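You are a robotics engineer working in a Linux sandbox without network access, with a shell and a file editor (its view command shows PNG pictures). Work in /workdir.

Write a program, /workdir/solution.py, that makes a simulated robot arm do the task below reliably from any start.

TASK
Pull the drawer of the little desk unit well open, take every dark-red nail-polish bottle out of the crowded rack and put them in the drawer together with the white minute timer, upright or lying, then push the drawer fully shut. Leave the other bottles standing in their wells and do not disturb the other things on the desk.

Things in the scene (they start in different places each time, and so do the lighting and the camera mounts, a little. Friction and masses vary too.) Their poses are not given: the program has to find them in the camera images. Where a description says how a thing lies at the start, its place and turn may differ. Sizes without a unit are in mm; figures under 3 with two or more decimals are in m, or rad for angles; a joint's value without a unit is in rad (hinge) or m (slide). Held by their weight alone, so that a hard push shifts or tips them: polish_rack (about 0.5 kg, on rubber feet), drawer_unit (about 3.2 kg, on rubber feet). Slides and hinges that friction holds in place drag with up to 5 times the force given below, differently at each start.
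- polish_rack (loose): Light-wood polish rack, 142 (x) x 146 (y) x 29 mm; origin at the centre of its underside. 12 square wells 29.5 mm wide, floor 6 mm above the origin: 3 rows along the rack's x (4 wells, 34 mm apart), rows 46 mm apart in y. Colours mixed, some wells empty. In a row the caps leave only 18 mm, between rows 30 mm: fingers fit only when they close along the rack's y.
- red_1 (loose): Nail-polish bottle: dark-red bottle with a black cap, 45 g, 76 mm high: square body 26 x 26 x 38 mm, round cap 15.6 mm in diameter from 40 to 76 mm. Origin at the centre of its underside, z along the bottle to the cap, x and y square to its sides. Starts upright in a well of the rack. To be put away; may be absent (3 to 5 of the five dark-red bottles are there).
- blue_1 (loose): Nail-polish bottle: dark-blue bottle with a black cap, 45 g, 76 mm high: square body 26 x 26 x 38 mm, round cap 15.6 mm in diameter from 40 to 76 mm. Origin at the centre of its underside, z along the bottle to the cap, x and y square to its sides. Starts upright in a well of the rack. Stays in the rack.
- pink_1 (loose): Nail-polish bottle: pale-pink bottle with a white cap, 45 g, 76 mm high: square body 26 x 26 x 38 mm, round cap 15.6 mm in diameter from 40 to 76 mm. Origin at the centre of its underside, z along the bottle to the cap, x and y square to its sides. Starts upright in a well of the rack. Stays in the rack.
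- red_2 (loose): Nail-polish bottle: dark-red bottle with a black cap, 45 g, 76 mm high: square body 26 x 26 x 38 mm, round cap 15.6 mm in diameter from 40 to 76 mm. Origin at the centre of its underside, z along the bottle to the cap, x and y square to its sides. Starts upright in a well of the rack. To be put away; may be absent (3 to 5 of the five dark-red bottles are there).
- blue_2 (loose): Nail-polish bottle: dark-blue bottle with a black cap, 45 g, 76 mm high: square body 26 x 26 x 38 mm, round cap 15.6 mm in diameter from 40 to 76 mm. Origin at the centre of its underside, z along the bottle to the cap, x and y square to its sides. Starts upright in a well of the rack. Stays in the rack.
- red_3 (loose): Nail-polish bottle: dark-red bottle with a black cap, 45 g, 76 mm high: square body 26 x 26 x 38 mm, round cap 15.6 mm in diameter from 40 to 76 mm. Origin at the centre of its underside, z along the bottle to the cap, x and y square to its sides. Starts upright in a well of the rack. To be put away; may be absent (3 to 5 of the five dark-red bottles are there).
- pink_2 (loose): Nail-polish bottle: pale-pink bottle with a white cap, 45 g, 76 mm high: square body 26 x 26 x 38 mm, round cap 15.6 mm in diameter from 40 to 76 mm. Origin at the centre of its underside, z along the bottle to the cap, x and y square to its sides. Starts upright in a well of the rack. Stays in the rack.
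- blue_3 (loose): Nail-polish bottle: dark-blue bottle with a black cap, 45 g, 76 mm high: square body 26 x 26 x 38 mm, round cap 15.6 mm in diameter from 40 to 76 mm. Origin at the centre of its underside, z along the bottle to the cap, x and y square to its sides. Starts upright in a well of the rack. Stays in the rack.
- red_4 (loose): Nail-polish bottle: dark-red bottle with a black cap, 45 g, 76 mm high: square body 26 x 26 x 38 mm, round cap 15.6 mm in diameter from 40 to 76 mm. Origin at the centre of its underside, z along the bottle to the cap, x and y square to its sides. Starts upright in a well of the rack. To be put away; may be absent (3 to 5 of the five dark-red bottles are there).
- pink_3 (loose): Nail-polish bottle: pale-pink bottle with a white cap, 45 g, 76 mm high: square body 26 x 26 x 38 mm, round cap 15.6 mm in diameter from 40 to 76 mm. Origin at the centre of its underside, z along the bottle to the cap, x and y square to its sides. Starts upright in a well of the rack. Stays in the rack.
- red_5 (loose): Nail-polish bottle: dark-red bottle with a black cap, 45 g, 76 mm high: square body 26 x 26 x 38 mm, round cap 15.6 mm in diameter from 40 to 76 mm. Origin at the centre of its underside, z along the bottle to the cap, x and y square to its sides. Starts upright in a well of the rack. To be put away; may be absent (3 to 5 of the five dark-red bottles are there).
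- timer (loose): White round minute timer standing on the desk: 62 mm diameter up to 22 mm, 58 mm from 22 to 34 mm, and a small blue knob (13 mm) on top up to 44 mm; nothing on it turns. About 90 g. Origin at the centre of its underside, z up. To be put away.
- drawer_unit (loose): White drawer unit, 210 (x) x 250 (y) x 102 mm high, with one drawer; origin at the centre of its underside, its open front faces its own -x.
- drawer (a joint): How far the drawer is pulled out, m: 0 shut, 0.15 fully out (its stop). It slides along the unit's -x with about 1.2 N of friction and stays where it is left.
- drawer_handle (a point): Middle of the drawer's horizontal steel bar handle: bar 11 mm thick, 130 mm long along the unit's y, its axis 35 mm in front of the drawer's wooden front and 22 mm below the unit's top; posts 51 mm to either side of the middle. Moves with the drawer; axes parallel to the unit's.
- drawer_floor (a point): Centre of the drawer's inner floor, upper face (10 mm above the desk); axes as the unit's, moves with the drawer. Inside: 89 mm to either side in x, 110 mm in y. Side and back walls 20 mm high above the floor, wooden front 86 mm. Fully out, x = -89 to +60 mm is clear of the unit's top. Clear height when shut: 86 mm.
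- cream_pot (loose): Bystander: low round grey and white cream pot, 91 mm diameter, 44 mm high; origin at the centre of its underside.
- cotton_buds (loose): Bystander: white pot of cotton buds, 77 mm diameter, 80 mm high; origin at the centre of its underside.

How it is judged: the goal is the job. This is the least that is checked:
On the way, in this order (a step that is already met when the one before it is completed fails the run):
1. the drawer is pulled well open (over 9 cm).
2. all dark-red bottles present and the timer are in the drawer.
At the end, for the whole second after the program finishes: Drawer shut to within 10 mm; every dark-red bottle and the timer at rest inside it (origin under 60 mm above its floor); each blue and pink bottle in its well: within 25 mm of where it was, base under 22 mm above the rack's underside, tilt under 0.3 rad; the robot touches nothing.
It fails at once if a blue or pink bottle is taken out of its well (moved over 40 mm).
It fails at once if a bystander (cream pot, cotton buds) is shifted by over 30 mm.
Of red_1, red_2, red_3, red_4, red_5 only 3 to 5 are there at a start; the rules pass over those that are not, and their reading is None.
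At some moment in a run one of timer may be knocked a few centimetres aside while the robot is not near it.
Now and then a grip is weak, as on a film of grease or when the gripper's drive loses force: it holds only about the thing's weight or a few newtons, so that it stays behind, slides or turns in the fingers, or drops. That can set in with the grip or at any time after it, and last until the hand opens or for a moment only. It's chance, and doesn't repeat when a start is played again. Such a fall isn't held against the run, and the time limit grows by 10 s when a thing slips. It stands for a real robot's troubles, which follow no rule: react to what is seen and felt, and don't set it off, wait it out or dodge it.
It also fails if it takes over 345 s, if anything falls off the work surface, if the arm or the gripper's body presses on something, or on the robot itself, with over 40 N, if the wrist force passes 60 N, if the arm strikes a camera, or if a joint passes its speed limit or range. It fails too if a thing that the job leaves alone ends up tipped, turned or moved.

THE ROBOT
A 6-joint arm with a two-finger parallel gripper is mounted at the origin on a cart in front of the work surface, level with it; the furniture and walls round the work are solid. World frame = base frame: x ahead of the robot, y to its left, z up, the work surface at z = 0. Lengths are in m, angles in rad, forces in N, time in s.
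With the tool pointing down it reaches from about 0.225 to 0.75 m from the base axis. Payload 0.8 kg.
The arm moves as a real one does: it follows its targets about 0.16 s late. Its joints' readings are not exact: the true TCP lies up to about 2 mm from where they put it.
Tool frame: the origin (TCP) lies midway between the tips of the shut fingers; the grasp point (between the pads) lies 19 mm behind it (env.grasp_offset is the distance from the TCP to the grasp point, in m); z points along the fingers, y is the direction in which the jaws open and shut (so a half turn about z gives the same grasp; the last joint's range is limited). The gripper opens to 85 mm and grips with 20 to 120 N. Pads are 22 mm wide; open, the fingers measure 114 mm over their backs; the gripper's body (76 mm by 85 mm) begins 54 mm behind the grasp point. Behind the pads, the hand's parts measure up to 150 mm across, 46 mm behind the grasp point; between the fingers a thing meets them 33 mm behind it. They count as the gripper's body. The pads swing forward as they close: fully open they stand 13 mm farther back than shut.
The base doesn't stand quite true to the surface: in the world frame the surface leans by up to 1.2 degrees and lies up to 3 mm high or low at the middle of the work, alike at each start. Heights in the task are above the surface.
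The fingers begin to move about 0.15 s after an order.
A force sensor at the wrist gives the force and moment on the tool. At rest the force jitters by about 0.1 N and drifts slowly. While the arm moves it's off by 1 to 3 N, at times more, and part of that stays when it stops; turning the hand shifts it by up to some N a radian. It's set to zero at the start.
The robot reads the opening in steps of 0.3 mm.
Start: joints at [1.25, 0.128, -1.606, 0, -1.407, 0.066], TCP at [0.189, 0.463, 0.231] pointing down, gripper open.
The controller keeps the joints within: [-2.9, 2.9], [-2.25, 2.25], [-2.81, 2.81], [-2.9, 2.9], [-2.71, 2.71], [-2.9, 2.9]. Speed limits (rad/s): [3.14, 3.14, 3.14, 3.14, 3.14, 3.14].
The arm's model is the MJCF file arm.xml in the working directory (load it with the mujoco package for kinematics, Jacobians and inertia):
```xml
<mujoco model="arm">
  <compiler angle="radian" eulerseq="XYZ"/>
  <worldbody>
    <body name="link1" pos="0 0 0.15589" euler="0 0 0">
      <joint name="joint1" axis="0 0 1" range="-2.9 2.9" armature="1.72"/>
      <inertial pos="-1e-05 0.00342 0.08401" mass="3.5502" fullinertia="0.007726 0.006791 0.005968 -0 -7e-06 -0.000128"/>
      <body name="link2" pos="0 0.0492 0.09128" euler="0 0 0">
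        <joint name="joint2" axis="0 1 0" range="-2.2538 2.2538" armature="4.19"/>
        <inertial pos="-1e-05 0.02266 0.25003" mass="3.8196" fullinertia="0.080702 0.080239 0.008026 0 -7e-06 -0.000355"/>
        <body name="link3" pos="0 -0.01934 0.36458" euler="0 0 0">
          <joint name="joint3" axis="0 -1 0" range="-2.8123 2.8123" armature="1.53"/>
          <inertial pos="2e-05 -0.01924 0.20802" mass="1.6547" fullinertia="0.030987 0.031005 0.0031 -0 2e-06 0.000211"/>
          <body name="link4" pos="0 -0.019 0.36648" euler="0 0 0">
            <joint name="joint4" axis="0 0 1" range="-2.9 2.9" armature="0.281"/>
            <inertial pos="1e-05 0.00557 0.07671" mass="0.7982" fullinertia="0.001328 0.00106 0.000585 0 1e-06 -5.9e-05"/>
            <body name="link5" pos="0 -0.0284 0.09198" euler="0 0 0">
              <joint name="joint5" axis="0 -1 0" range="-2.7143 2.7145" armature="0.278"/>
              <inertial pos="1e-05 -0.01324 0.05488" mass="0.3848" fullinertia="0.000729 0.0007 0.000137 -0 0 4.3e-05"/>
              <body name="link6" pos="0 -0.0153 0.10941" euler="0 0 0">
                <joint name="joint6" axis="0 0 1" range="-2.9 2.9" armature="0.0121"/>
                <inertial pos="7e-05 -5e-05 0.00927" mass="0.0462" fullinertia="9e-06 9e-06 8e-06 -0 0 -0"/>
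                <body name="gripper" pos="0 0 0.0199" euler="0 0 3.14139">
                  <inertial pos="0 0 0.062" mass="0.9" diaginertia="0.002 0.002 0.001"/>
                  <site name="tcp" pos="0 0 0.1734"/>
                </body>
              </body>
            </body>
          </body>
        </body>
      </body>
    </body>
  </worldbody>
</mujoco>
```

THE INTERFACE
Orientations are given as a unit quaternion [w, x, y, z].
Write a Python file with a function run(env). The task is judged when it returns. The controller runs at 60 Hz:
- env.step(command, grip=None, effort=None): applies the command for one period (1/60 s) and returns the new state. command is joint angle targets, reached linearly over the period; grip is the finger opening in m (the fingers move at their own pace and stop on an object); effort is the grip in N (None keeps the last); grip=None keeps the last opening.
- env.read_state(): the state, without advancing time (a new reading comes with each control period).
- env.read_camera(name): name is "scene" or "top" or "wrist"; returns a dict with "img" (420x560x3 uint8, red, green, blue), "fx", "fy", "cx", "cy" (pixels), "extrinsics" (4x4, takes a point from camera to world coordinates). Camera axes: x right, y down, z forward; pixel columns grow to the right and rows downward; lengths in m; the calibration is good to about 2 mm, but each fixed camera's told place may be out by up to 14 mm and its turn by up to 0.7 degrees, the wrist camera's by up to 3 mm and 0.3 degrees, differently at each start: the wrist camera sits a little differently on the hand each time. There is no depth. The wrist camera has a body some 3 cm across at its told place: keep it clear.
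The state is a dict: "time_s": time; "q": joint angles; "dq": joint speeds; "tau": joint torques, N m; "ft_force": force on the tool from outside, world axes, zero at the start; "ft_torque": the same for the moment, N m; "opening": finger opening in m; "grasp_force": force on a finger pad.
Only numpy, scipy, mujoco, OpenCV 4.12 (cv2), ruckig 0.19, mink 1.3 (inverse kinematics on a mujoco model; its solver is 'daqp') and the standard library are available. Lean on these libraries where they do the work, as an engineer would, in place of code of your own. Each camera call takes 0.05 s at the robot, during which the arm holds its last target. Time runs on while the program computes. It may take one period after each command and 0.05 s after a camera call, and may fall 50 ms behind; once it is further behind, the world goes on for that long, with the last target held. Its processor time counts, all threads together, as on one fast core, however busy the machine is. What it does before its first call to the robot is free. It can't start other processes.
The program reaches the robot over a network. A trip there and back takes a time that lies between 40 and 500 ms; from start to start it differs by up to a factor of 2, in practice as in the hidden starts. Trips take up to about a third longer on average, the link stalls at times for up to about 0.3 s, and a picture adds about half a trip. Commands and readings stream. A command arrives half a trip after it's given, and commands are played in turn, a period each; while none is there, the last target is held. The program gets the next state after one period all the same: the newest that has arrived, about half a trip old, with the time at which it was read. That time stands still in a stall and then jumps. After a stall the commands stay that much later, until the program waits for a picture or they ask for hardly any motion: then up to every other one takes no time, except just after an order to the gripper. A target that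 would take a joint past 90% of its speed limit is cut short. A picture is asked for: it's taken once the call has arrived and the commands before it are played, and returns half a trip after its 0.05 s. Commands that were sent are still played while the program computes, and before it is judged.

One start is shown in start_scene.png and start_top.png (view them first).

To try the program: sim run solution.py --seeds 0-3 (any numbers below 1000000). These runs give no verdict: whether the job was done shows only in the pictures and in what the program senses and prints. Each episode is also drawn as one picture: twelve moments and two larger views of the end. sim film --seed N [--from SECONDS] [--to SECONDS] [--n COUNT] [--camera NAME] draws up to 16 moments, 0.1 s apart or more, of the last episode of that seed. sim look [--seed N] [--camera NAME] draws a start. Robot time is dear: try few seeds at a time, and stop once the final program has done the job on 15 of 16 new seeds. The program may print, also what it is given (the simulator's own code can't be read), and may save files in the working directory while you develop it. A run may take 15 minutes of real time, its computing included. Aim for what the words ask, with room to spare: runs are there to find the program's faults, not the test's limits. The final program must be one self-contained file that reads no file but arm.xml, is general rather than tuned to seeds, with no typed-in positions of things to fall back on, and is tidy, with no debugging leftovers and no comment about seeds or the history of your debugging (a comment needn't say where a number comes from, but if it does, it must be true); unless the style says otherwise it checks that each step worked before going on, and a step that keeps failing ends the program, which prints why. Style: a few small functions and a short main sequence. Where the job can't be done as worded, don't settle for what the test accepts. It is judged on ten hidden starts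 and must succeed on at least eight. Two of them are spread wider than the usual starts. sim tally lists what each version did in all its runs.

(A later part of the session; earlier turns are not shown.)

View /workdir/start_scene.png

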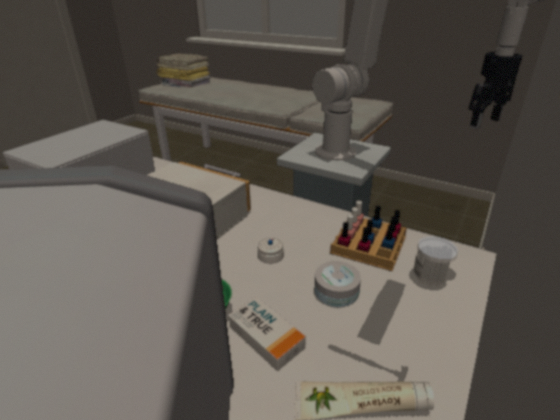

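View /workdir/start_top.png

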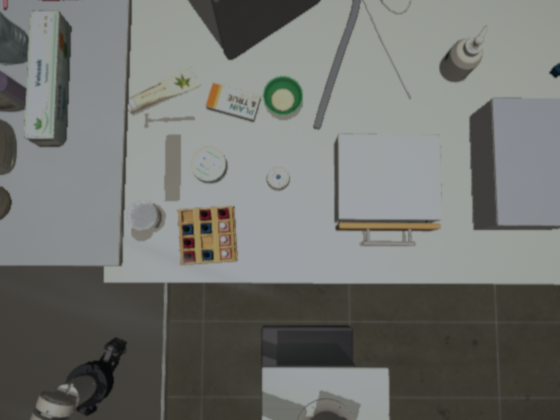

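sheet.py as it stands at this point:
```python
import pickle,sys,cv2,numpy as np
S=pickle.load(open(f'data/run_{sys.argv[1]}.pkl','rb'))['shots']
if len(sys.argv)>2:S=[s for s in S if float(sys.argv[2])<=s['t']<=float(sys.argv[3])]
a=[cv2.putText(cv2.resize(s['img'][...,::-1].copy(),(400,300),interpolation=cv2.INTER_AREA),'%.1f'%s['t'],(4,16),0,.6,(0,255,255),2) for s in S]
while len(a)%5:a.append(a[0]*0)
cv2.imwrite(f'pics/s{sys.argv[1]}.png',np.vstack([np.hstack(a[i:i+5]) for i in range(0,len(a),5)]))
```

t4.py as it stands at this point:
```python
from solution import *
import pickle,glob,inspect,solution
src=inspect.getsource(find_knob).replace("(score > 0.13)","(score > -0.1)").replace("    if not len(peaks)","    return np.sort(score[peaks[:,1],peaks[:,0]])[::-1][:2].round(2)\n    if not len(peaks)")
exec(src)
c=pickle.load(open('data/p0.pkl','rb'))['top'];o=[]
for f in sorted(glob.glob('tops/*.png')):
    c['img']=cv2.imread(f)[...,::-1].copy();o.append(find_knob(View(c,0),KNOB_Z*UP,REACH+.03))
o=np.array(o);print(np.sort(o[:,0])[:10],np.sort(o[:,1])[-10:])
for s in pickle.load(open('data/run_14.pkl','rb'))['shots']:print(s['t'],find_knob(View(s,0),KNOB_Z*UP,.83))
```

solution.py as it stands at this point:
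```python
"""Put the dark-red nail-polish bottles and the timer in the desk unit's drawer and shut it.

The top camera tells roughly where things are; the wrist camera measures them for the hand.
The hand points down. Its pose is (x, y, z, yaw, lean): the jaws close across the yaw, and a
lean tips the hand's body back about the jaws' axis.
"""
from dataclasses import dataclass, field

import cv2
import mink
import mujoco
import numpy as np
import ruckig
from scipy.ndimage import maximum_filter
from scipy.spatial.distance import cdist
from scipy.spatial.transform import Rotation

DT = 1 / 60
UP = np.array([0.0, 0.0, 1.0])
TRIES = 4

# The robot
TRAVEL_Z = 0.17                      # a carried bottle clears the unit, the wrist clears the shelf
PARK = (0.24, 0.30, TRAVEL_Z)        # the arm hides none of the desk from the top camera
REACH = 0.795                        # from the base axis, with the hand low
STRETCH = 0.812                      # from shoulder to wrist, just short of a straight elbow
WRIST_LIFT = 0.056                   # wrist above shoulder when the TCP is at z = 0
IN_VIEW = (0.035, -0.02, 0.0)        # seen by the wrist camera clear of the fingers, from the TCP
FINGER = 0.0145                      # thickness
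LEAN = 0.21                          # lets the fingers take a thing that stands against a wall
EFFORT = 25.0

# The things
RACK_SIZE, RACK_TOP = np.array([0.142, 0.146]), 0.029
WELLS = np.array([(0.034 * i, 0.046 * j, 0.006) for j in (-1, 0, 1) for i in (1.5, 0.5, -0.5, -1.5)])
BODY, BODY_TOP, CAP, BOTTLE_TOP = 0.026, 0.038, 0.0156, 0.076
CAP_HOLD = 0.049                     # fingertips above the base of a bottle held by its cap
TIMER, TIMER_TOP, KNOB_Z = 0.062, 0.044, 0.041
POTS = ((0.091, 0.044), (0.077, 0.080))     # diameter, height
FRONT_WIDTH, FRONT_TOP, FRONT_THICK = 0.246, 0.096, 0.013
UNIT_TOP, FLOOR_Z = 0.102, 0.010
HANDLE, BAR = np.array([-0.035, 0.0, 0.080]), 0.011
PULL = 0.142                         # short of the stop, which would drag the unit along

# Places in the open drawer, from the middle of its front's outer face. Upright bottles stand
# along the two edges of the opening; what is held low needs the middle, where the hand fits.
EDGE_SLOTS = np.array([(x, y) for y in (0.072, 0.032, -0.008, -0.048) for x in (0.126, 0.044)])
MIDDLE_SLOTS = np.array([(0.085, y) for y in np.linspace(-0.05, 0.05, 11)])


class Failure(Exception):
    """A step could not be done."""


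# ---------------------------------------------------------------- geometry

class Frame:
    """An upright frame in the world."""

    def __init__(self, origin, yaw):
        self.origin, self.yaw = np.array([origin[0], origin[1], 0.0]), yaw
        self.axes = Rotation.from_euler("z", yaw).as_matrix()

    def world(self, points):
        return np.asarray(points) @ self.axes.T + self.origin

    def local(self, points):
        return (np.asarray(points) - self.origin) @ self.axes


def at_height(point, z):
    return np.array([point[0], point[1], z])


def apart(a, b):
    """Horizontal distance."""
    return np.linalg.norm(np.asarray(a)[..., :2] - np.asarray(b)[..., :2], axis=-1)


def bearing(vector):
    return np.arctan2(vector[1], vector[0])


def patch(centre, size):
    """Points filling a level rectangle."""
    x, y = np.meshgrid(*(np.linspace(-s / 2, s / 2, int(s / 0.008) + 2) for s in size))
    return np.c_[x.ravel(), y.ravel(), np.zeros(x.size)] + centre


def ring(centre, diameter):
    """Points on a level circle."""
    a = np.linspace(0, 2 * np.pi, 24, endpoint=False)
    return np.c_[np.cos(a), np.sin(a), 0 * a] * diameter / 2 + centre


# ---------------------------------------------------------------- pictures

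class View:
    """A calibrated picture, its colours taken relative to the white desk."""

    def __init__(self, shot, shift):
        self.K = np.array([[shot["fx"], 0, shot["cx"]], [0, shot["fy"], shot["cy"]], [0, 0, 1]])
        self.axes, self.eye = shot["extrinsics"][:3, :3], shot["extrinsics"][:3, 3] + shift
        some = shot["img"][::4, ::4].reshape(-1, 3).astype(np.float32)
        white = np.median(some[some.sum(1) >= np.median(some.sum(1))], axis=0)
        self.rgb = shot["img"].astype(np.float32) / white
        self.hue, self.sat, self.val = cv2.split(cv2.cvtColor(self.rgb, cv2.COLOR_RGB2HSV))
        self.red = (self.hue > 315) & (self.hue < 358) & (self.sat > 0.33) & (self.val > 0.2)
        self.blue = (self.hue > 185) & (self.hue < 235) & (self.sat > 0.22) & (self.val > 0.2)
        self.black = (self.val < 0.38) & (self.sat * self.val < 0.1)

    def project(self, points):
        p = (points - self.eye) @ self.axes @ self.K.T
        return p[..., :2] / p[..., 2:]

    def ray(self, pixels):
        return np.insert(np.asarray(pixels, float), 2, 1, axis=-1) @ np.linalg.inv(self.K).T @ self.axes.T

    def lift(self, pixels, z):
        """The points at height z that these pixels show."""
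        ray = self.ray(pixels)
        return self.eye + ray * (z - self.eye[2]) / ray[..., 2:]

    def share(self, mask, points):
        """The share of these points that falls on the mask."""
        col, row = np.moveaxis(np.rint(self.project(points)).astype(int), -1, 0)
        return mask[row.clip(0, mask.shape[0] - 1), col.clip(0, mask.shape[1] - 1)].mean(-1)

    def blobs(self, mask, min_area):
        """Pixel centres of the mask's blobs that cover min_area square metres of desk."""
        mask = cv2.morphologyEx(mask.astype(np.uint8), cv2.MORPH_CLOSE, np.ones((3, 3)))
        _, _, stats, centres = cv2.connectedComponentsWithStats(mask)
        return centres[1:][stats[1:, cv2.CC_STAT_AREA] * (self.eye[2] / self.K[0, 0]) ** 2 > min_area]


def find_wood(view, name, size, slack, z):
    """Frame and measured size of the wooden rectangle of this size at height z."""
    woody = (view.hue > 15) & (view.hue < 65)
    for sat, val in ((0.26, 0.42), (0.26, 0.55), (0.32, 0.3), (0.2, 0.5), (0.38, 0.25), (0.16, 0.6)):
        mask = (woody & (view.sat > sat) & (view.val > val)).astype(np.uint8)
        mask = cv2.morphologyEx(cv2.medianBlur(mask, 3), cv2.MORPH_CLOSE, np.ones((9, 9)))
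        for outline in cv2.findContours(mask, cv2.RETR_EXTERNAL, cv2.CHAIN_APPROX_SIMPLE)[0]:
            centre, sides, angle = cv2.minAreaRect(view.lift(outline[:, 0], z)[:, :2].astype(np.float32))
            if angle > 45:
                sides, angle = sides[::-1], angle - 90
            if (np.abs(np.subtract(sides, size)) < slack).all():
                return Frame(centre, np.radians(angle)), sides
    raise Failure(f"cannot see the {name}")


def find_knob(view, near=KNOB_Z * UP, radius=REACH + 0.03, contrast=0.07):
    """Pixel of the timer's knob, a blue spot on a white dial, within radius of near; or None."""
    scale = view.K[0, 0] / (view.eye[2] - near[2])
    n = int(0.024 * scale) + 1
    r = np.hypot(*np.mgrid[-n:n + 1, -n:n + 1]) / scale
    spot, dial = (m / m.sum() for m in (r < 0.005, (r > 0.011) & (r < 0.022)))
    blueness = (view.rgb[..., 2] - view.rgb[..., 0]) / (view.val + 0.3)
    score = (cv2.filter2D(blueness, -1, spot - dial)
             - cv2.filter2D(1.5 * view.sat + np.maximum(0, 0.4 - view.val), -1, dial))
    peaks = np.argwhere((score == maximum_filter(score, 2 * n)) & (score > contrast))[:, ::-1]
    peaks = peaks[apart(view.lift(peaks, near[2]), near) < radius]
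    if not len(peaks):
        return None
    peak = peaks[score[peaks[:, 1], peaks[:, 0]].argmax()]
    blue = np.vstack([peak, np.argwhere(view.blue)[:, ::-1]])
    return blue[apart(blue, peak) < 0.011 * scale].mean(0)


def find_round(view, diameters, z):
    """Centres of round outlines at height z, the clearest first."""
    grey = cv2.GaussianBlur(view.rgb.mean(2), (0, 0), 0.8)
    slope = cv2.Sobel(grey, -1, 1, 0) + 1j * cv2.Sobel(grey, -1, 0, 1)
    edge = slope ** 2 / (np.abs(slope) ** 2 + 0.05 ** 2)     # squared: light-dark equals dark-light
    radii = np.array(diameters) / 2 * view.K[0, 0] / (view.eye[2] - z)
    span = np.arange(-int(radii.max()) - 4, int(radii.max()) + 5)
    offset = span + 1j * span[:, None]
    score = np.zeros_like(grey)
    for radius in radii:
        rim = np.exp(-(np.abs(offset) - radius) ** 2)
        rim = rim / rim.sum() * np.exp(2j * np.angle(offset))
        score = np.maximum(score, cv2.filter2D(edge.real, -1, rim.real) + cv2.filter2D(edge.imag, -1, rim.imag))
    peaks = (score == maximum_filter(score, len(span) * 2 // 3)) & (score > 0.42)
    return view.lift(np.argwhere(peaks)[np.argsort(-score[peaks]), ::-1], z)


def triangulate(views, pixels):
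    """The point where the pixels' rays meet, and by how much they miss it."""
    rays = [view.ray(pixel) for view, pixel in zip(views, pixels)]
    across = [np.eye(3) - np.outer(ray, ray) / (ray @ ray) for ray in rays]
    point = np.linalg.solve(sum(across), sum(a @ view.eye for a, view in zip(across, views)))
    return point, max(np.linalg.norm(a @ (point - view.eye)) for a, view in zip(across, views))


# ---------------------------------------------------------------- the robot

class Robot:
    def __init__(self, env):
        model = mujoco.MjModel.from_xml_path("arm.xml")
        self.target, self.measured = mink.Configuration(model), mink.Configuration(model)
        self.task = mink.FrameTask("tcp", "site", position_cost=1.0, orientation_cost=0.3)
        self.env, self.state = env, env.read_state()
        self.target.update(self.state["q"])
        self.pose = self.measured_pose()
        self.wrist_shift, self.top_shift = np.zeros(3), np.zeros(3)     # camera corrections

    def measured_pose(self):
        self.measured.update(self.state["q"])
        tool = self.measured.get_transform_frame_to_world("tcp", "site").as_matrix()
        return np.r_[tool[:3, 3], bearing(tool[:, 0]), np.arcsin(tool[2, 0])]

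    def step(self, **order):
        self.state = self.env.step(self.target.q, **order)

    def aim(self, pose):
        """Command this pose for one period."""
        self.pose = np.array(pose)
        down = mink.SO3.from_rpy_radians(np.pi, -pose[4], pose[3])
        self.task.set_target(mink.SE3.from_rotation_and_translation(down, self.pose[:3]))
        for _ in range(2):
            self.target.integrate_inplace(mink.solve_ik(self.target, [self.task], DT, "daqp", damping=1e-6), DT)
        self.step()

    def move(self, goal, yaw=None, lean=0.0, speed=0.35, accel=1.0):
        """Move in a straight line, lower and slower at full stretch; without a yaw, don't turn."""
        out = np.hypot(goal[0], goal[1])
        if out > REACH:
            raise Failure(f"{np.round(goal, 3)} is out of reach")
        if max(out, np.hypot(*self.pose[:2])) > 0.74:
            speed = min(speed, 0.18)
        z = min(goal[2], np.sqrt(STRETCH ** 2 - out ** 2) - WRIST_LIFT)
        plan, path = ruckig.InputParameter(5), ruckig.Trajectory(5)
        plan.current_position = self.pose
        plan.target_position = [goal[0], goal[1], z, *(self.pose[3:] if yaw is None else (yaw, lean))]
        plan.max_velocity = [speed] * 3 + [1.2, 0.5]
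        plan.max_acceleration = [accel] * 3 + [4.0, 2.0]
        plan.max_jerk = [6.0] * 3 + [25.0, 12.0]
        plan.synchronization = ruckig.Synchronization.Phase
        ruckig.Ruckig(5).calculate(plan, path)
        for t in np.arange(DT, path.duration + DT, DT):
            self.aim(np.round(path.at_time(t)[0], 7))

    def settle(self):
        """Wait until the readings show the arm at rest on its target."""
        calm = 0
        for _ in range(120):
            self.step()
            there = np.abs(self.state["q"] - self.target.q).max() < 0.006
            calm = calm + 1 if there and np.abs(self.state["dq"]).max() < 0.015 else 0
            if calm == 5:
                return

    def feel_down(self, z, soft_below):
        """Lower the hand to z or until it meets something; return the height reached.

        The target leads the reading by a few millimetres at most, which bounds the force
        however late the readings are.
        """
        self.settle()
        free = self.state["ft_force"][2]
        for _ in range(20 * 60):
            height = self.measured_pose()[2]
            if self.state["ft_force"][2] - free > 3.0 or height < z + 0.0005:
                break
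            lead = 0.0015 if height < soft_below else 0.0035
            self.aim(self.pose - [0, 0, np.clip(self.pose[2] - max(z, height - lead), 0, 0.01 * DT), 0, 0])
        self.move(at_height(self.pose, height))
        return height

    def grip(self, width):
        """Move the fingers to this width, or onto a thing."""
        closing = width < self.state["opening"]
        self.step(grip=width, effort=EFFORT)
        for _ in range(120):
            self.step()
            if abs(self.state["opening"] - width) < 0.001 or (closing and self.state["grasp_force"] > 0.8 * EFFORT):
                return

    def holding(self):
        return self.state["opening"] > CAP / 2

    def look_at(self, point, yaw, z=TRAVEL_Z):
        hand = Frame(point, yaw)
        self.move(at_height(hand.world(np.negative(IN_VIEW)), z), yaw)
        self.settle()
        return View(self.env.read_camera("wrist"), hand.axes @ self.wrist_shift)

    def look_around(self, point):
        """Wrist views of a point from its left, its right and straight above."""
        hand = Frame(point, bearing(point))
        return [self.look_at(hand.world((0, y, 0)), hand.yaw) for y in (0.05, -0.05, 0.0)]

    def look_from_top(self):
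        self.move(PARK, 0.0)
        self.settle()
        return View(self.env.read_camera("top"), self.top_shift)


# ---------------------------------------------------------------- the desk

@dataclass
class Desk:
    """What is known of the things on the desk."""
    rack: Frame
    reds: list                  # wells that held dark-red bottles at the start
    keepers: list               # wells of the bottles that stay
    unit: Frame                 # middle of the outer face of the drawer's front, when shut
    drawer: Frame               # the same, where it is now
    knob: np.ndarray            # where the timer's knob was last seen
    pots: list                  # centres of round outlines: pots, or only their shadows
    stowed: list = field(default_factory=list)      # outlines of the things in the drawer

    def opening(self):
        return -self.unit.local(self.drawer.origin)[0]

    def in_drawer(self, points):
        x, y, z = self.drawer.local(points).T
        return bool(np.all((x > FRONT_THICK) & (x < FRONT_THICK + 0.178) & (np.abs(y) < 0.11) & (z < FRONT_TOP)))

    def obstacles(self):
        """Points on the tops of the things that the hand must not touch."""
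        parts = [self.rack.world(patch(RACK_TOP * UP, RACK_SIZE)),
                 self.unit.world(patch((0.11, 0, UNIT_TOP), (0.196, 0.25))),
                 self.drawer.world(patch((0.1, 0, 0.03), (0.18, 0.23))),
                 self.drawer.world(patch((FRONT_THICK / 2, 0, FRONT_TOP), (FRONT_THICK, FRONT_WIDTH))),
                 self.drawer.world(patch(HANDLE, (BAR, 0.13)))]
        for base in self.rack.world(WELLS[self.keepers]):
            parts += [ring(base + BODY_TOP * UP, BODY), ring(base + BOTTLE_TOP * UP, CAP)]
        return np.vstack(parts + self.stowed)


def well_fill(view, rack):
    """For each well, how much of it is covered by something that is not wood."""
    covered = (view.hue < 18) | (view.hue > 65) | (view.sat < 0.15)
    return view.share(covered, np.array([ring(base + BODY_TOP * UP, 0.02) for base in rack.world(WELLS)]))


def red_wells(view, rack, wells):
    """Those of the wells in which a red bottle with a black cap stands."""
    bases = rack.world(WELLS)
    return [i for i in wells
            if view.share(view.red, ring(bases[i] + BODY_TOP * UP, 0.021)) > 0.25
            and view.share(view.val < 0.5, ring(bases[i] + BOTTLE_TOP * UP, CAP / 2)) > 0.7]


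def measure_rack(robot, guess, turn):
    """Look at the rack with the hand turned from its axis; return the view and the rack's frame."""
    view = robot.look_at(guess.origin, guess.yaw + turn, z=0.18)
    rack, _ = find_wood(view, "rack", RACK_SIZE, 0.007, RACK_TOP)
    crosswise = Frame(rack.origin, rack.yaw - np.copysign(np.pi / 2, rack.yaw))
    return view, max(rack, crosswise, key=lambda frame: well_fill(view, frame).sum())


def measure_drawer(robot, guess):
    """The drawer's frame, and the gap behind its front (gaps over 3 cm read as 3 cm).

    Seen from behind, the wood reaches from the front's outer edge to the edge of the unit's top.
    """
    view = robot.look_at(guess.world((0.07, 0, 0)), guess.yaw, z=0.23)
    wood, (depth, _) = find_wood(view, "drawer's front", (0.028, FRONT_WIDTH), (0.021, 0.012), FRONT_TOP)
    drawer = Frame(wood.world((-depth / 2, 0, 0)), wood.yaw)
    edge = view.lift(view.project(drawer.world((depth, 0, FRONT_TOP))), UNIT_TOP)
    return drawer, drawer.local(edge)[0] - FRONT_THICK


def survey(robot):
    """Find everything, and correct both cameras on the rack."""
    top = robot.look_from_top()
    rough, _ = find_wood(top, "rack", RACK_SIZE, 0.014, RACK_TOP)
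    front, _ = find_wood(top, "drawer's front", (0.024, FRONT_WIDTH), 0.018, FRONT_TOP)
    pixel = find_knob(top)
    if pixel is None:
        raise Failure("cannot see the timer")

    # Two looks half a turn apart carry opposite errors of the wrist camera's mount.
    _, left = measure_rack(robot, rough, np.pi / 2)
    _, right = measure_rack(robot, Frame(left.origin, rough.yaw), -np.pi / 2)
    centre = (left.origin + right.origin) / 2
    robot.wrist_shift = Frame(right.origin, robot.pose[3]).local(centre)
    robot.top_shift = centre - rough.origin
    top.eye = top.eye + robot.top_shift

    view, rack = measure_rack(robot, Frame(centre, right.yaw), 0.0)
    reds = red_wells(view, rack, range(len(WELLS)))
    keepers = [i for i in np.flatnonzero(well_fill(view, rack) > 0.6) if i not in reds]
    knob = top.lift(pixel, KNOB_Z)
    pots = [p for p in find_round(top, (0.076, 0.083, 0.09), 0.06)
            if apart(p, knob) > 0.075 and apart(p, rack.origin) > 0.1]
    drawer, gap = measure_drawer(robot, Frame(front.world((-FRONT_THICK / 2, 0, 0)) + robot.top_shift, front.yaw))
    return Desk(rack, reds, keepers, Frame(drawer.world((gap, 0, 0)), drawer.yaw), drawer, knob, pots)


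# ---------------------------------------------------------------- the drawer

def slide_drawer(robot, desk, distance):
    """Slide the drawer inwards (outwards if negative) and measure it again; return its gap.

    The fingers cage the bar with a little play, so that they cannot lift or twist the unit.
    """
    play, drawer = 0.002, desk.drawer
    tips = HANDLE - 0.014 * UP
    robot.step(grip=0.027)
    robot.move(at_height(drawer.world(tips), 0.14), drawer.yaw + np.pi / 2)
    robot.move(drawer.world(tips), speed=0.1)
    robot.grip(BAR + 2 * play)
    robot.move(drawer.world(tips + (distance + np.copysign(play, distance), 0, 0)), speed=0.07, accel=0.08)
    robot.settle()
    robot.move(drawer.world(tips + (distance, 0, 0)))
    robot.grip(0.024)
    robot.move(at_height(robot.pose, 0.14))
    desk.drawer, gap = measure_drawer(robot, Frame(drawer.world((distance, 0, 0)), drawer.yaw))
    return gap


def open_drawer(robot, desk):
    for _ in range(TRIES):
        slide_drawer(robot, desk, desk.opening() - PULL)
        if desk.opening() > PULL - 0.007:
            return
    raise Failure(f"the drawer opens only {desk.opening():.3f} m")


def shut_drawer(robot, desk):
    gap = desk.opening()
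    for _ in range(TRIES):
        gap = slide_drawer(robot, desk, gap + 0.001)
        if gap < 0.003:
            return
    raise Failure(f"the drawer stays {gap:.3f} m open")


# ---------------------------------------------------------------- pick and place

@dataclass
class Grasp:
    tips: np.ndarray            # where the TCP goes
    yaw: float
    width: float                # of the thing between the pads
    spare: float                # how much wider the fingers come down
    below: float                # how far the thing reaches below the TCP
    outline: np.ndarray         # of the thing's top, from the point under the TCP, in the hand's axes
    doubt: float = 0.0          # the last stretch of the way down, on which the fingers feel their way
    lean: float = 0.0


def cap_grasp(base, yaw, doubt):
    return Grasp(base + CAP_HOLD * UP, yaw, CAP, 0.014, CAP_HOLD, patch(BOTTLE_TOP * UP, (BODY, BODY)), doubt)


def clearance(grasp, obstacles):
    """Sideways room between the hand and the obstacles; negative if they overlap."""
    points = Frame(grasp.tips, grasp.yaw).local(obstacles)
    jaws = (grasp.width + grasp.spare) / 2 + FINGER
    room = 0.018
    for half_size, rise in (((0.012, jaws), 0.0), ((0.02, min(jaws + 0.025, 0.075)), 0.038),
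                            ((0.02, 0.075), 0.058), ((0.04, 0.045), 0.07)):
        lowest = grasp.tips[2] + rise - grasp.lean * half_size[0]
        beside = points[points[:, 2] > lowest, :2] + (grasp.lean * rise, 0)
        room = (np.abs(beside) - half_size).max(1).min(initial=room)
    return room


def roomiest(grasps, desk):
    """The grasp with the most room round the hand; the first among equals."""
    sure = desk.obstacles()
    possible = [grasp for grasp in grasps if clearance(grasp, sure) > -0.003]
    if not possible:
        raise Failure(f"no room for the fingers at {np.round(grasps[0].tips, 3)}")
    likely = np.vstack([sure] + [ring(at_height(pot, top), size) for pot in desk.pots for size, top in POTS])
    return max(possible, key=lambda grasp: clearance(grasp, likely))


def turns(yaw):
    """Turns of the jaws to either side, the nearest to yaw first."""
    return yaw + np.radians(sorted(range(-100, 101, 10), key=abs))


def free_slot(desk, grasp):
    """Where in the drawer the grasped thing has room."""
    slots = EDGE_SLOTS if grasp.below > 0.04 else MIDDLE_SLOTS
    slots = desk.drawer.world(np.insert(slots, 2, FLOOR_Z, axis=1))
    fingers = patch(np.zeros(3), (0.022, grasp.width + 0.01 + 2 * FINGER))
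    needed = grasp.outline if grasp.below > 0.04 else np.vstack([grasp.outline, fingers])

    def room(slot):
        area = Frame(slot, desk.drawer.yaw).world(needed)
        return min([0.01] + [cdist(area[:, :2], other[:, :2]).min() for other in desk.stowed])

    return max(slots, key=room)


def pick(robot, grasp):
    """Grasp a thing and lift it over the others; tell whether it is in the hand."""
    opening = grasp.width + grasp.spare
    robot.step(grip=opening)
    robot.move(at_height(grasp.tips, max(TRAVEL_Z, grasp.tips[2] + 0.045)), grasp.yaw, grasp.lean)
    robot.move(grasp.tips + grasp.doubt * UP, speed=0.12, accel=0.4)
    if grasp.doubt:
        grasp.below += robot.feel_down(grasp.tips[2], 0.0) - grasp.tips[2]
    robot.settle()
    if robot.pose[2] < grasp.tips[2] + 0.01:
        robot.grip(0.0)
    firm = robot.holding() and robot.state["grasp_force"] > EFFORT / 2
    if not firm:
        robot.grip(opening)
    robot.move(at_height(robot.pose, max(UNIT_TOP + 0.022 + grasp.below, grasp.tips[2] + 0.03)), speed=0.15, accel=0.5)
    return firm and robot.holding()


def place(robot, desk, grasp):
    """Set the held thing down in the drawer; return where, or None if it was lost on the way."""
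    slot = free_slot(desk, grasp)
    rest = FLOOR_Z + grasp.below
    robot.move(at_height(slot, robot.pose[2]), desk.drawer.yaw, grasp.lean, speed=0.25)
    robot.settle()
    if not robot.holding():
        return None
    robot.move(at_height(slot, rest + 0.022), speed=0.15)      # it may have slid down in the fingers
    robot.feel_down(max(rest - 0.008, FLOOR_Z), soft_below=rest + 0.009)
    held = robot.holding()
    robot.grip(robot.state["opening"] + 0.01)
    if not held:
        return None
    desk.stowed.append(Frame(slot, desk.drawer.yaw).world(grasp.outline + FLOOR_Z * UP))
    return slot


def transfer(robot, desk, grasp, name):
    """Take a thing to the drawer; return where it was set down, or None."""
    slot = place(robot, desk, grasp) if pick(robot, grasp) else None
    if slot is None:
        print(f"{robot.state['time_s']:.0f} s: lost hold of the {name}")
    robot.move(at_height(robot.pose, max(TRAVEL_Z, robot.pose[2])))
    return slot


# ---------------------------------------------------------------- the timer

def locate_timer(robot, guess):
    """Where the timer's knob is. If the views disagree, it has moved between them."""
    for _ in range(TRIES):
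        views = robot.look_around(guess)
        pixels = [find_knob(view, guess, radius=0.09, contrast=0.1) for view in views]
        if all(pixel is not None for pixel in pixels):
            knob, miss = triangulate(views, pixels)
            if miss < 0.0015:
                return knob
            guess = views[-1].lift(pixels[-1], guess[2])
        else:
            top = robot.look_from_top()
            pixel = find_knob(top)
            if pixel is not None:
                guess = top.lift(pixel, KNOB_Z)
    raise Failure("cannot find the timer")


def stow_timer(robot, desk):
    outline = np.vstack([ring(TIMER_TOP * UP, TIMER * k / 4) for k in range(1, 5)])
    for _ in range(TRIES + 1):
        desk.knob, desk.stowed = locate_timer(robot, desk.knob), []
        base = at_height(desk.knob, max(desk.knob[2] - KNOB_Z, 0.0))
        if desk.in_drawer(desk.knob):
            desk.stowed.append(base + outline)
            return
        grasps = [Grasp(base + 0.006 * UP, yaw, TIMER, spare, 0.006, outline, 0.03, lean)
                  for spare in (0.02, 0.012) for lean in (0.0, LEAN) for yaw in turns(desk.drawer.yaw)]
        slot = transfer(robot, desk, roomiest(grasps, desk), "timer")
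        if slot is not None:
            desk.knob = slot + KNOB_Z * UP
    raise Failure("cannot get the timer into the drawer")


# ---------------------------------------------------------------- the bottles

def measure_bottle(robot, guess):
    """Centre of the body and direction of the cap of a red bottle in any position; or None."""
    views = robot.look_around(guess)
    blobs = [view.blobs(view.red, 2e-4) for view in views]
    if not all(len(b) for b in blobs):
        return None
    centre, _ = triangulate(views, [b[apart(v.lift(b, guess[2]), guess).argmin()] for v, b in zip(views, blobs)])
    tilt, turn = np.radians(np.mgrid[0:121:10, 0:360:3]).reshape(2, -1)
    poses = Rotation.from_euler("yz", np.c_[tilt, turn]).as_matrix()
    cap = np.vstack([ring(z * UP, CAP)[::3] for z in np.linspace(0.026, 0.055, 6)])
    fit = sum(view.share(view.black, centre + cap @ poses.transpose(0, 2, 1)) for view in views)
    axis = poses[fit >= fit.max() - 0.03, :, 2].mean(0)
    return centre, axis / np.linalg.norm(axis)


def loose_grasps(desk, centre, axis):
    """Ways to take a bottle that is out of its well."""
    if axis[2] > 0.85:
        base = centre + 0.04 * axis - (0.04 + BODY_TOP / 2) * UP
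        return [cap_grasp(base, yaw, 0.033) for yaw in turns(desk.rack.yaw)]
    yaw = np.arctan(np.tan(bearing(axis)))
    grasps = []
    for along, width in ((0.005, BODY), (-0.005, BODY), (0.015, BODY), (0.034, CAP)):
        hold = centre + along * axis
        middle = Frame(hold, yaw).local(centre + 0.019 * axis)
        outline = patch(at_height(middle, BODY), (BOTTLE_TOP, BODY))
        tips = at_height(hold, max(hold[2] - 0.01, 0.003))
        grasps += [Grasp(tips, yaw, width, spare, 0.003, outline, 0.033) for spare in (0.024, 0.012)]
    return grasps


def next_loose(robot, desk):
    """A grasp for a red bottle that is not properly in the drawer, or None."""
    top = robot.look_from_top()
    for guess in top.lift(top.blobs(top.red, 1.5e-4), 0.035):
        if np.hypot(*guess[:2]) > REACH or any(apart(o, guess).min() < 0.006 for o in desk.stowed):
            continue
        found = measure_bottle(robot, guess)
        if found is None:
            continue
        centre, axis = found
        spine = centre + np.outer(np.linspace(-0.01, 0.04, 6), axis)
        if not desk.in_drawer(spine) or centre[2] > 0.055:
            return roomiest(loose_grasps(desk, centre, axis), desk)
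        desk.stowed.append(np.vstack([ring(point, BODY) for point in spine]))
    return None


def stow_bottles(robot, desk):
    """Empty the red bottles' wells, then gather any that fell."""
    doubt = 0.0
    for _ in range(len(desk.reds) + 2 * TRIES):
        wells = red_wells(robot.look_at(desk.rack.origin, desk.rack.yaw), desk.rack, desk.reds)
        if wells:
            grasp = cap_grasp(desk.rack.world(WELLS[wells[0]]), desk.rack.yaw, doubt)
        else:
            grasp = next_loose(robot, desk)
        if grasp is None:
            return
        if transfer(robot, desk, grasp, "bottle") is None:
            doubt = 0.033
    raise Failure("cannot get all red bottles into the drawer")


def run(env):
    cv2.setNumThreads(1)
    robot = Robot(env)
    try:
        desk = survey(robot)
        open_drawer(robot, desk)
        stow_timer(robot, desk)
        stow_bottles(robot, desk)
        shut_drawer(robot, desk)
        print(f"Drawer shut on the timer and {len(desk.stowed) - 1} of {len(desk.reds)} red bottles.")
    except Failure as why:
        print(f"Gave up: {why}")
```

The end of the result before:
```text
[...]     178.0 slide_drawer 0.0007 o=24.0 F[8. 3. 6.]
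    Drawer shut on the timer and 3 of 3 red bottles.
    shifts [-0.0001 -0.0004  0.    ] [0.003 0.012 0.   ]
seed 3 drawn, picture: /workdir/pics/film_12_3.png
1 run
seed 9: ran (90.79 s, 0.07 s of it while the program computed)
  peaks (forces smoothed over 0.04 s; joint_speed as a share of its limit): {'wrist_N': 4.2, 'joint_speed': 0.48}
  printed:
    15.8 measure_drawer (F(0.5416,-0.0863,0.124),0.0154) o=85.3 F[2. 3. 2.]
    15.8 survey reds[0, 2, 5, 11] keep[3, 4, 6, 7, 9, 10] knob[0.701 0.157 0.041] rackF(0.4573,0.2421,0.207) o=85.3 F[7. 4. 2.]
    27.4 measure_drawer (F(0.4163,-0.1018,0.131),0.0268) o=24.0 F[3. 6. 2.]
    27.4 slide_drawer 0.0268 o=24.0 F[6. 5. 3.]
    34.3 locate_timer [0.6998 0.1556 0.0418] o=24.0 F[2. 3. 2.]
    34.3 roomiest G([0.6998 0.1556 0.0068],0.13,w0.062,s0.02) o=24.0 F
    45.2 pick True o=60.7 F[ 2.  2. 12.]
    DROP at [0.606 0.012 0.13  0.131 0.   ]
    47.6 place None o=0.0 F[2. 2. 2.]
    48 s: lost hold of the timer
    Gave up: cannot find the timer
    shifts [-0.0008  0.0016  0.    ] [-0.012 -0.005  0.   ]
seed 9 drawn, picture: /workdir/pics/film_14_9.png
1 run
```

```bash
cd /workdir; python3 sheet.py 25 46 70; python3 sheet.py 3 46 200; python3 sheet.py 9 46 70
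```

View /workdir/pics/s25.png

View /workdir/pics/s3.png

View /workdir/pics/s9.png

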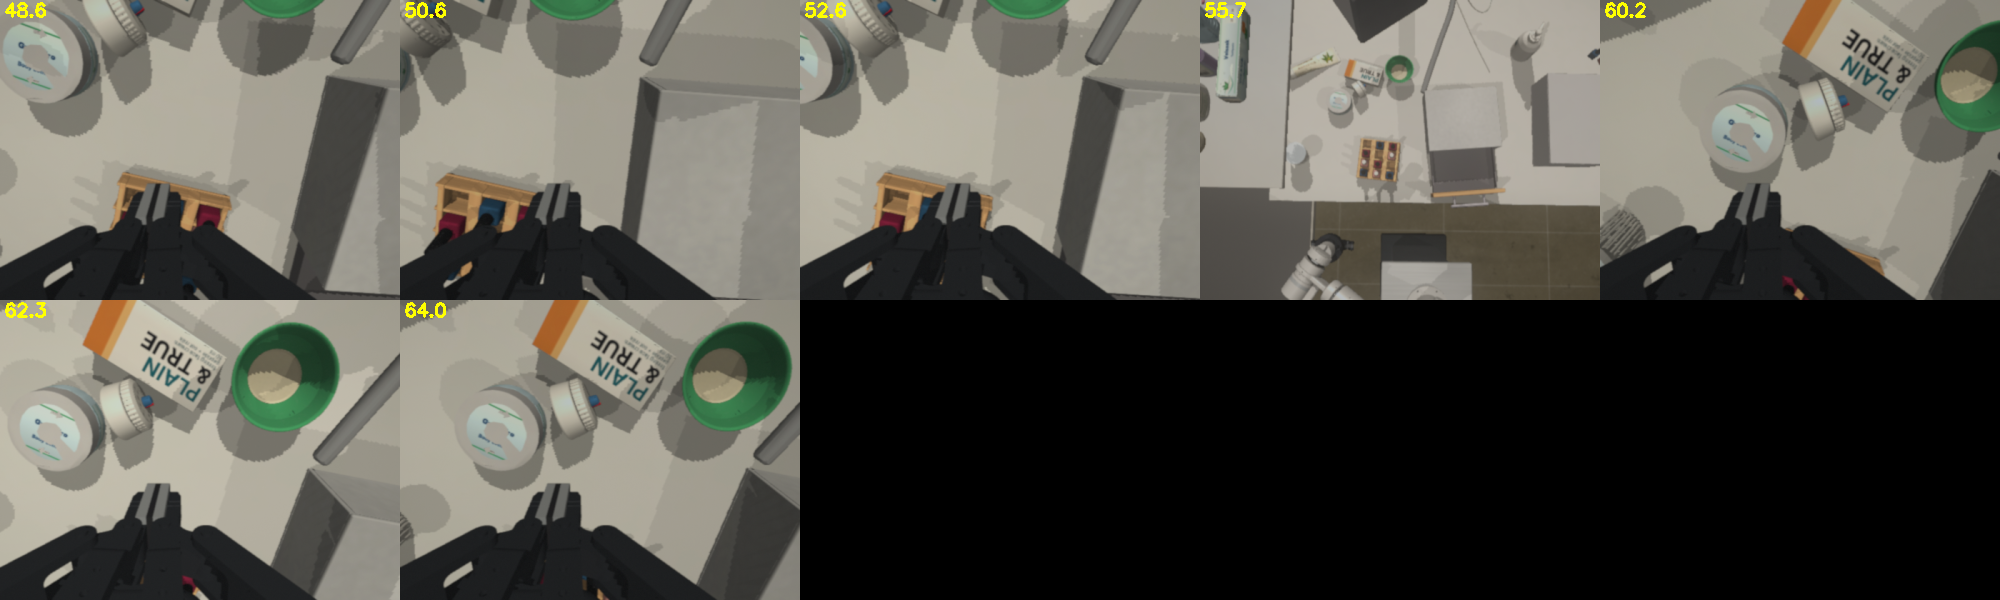

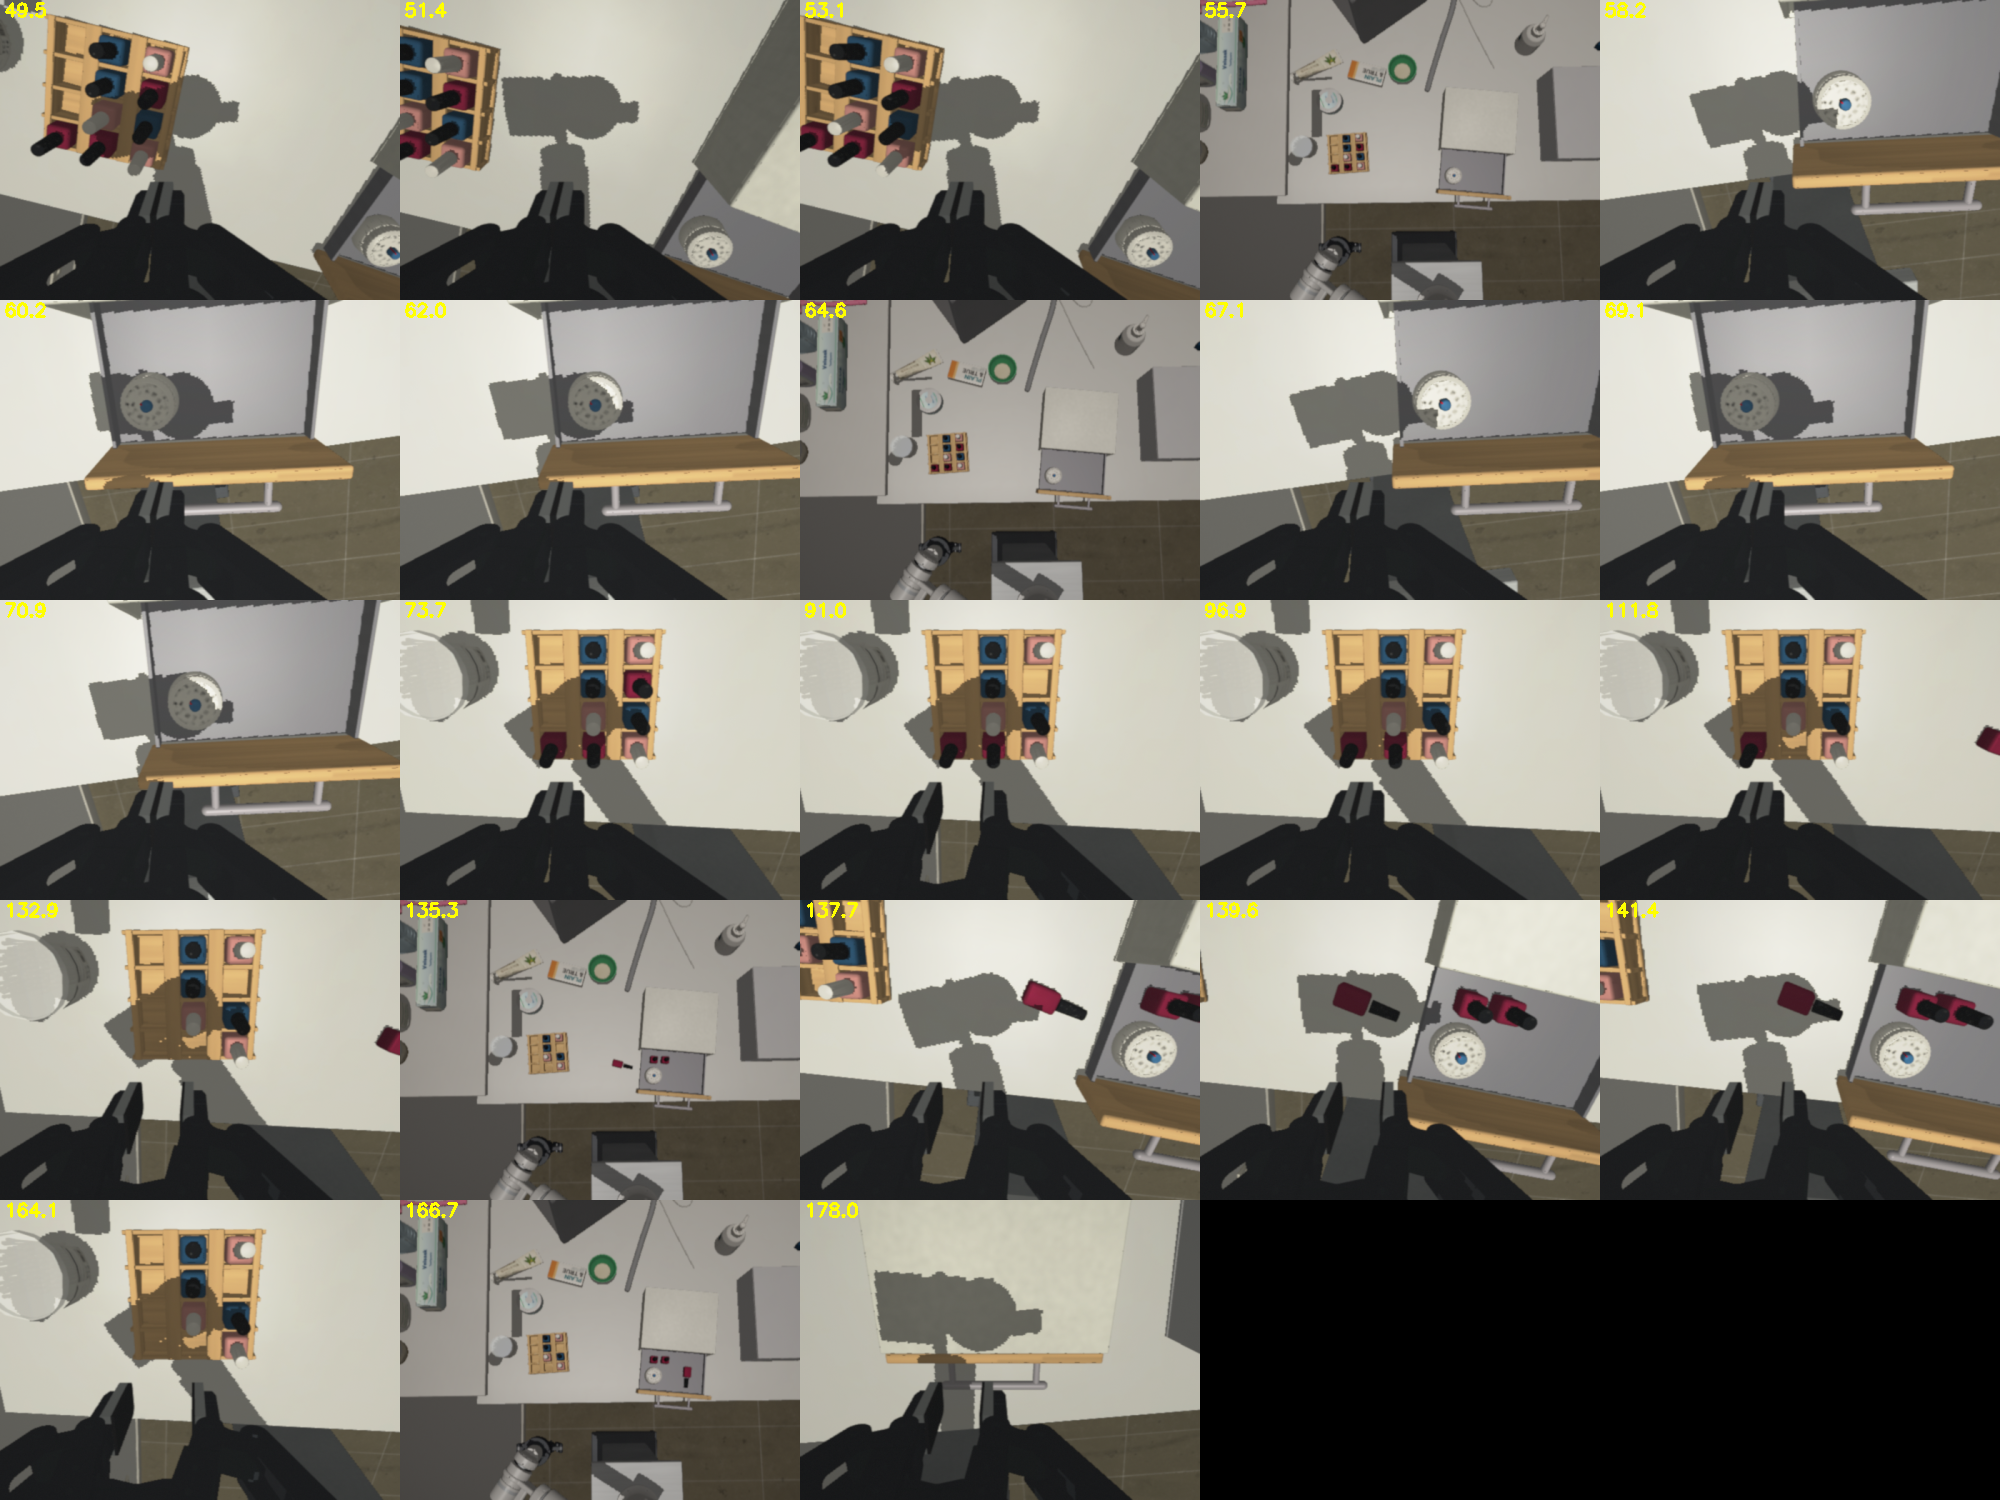

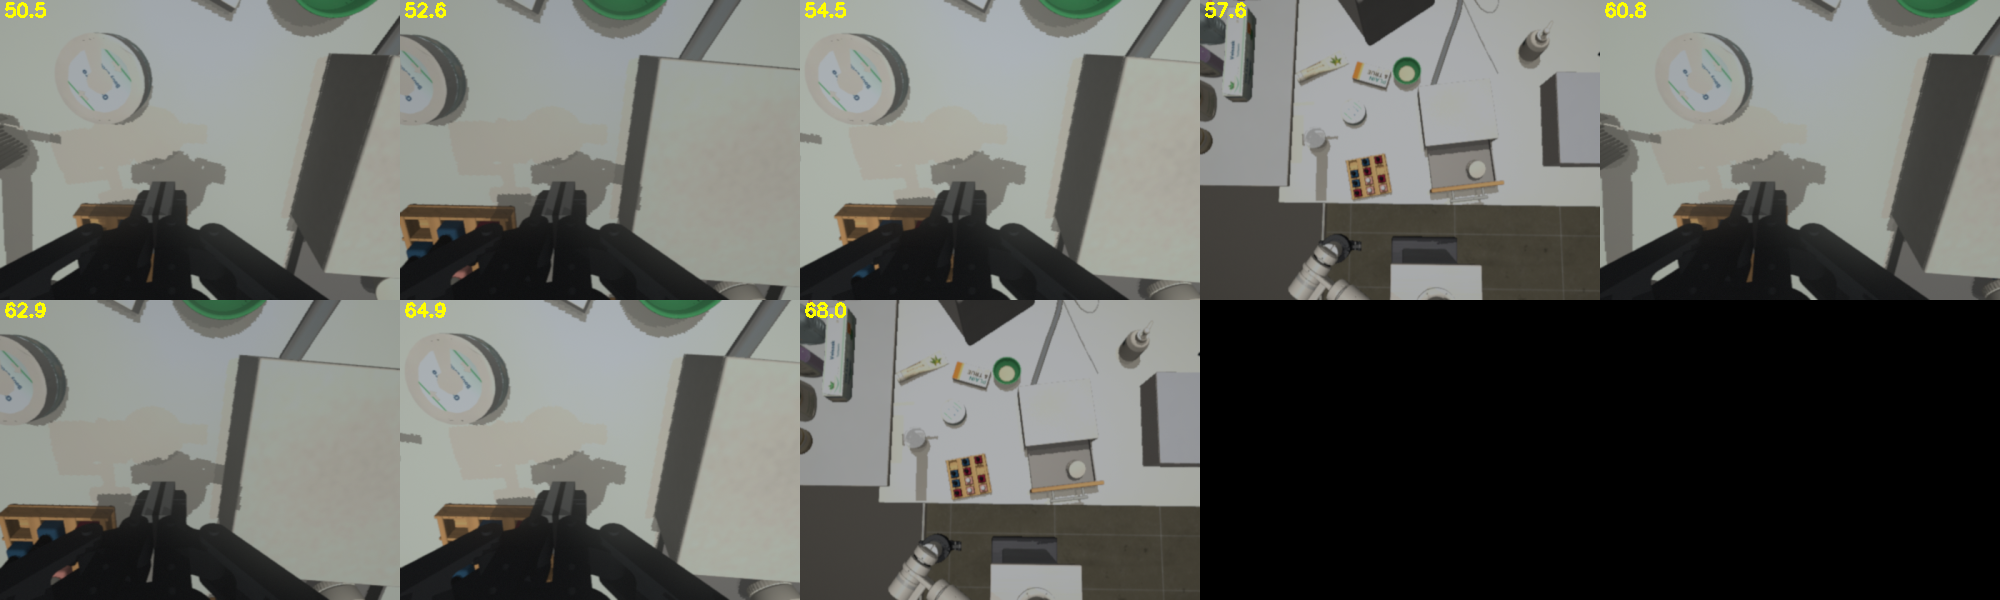

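```bash
cd /workdir; cat > t4.py <<'E'
from solution import *
import pickle,glob,inspect,solution
src=inspect.getsource(find_knob).replace("(score > contrast)","(score > -0.3)").replace("def find_knob","def fk").replace("    if not len(peaks)","    return np.sort(score[peaks[:,1],peaks[:,0]])[::-1][:2].round(2)\n    if not len(peaks)")
exec(src)
exec(inspect.getsource(find_round).replace("def find_round","def fr").replace("::-1], z)","::-1], z),-np.sort(-score[peaks])").replace('0.42','0.25'))
c=pickle.load(open('data/p0.pkl','rb'))['top'];o=[]
for f in sorted(glob.glob('tops/*.png')):
    c['img']=cv2.imread(f)[...,::-1].copy();v=View(c,0);k=v.lift(find_knob(v),KNOB_Z);p,s=fr(v,(.056,.059,.062),KNOB_Z);m=apart(p,[0,0])<.82
    t=apart(p,k)<.012;o.append((s[t].max(initial=0),s[m&~t].max()))
o=np.array(o);print(np.sort(o[:,0]).round(2),np.sort(o[:,1]).round(2),(o[:,0]>o[:,1]).mean())
for n,a,b in [(3,28,71),(9,29,58),(25,28,66)]:
  for s in pickle.load(open(f'data/run_{n}.pkl','rb'))['shots']:
    if a<s['t']<b:
        v=View(s,s['shift']);p,sc=fr(v,(.056,.059,.062),KNOB_Z);m=apart(p,[0,0])<.82;print(n,s['name'],s['t'],fk(v),p[m][:1,:2].round(3),sc[m][:2].round(2))
E
python3 t4.py
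```

```text
[0.   0.47 0.55 0.55 0.55 0.59 0.59 0.6  0.61 0.61 0.63 0.63 0.64 0.65
 0.66 0.67 0.7  0.7  0.7  0.7  0.7  0.72 0.72 0.72 0.73 0.73 0.74 0.74
 0.74 0.75 0.75 0.75 0.75 0.76 0.76 0.76 0.77 0.77 0.77 0.77 0.77 0.78
 0.79 0.79 0.8  0.8  0.81 0.81 0.82 0.82 0.82 0.82 0.83 0.84 0.85 0.85
 0.85 0.88 0.92 0.92] [0.58 0.6  0.6  0.6  0.61 0.61 0.61 0.61 0.63 0.63 0.63 0.63 0.64 0.64
 0.65 0.65 0.65 0.65 0.65 0.66 0.66 0.67 0.67 0.67 0.67 0.67 0.67 0.68
 0.68 0.68 0.68 0.68 0.69 0.69 0.69 0.69 0.7  0.71 0.71 0.71 0.72 0.72
 0.72 0.73 0.74 0.74 0.74 0.75 0.75 0.76 0.78 0.79 0.83 0.84 0.85 0.85
 0.86 0.87 0.95 0.97] 0.6
3 wrist 29.2917 [0.38 0.  ] [[0.583 0.178]] [0.79 0.4 ]
3 wrist 31.2833 [ 0.27 -0.  ] [[0.587 0.17 ]] [0.42 0.41]
3 wrist 33.0 [0.27 0.  ] [[0.586 0.175]] [0.47 0.42]
3 wrist 49.45 [0.19 0.  ] [[ 0.464 -0.05 ]] [0.48 0.43]
3 wrist 51.3667 [ 0.2 -0. ] [[ 0.464 -0.058]] [0.62 0.44]
3 wrist 53.1417 [ 0.21 -0.  ] [[ 0.463 -0.053]] [0.54 0.44]
3 top 55.725 [0.26 0.08] [[ 0.456 -0.067]] [0.94 0.72]
3 wrist 58.2417 [ 0.34 -0.02] [[ 0.454 -0.068]] [0.85 0.37]
3 wrist 60.2167 [ 0.12 -0.13] [[ 0.455 -0.07 ]] [0.83 0.42]
3 wrist 61.9917 [ 0.09 -0.12] [[ 0.457 -0.068]] [0.84 0.52]
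3 top 64.5917 [0.26 0.08] [[ 0.456 -0.067]] [0.94 0.72]
3 wrist 67.075 [ 0.33 -0.02] [[ 0.454 -0.067]] [0.86 0.37]
3 wrist 69.075 [ 0.13 -0.12] [[ 0.455 -0.07 ]] [0.82 0.42]
3 wrist 70.8583 [ 0.13 -0.12] [[ 0.457 -0.068]] [0.85 0.51]
9 wrist 30.2333 [0.22 0.01] [[0.704 0.16 ]] [0.75 0.4 ]
9 wrist 32.3333 [0.23 0.  ] [[0.704 0.153]] [0.8  0.33]
9 wrist 34.2833 [0.21 0.01] [[0.704 0.156]] [0.76 0.4 ]
9 wrist 50.4833 [0.01 0.  ] [[0.684 0.299]] [0.4 0.4]
9 wrist 52.5583 [ 0.01 -0.  ] [[0.589 0.06 ]] [0.34 0.34]
9 wrist 54.4917 [ 0. -0.] [[0.683 0.3  ]] [0.39 0.36]
9 top 57.575 [0. 0.] [[ 0.486 -0.141]] [0.97 0.69]
25 wrist 29.15 [0.42 0.07] [[0.713 0.126]] [0.83 0.5 ]
25 wrist 31.2083 [0.42 0.14] [[0.713 0.116]] [0.79 0.35]
25 wrist 33.0083 [0.42 0.07] [[0.712 0.122]] [0.84 0.46]
25 wrist 48.6417 [0.28 0.04] [[0.724 0.333]] [0.49 0.39]
25 wrist 50.6417 [0.24 0.05] [[0.717 0.226]] [0.43 0.38]
25 wrist 52.575 [0.27 0.03] [[0.717 0.232]] [0.45 0.39]
25 top 55.7417 [0.11 0.05] [[0.069 0.458]] [0.73 0.64]
25 wrist 60.1917 [0.32 0.15] [[0.719 0.326]] [0.52 0.43]
25 wrist 62.3 [0.38 0.15] [[0.769 0.248]] [0.53 0.46]
25 wrist 64.0333 [0.37 0.15] [[0.771 0.248]] [0.46 0.45]
```

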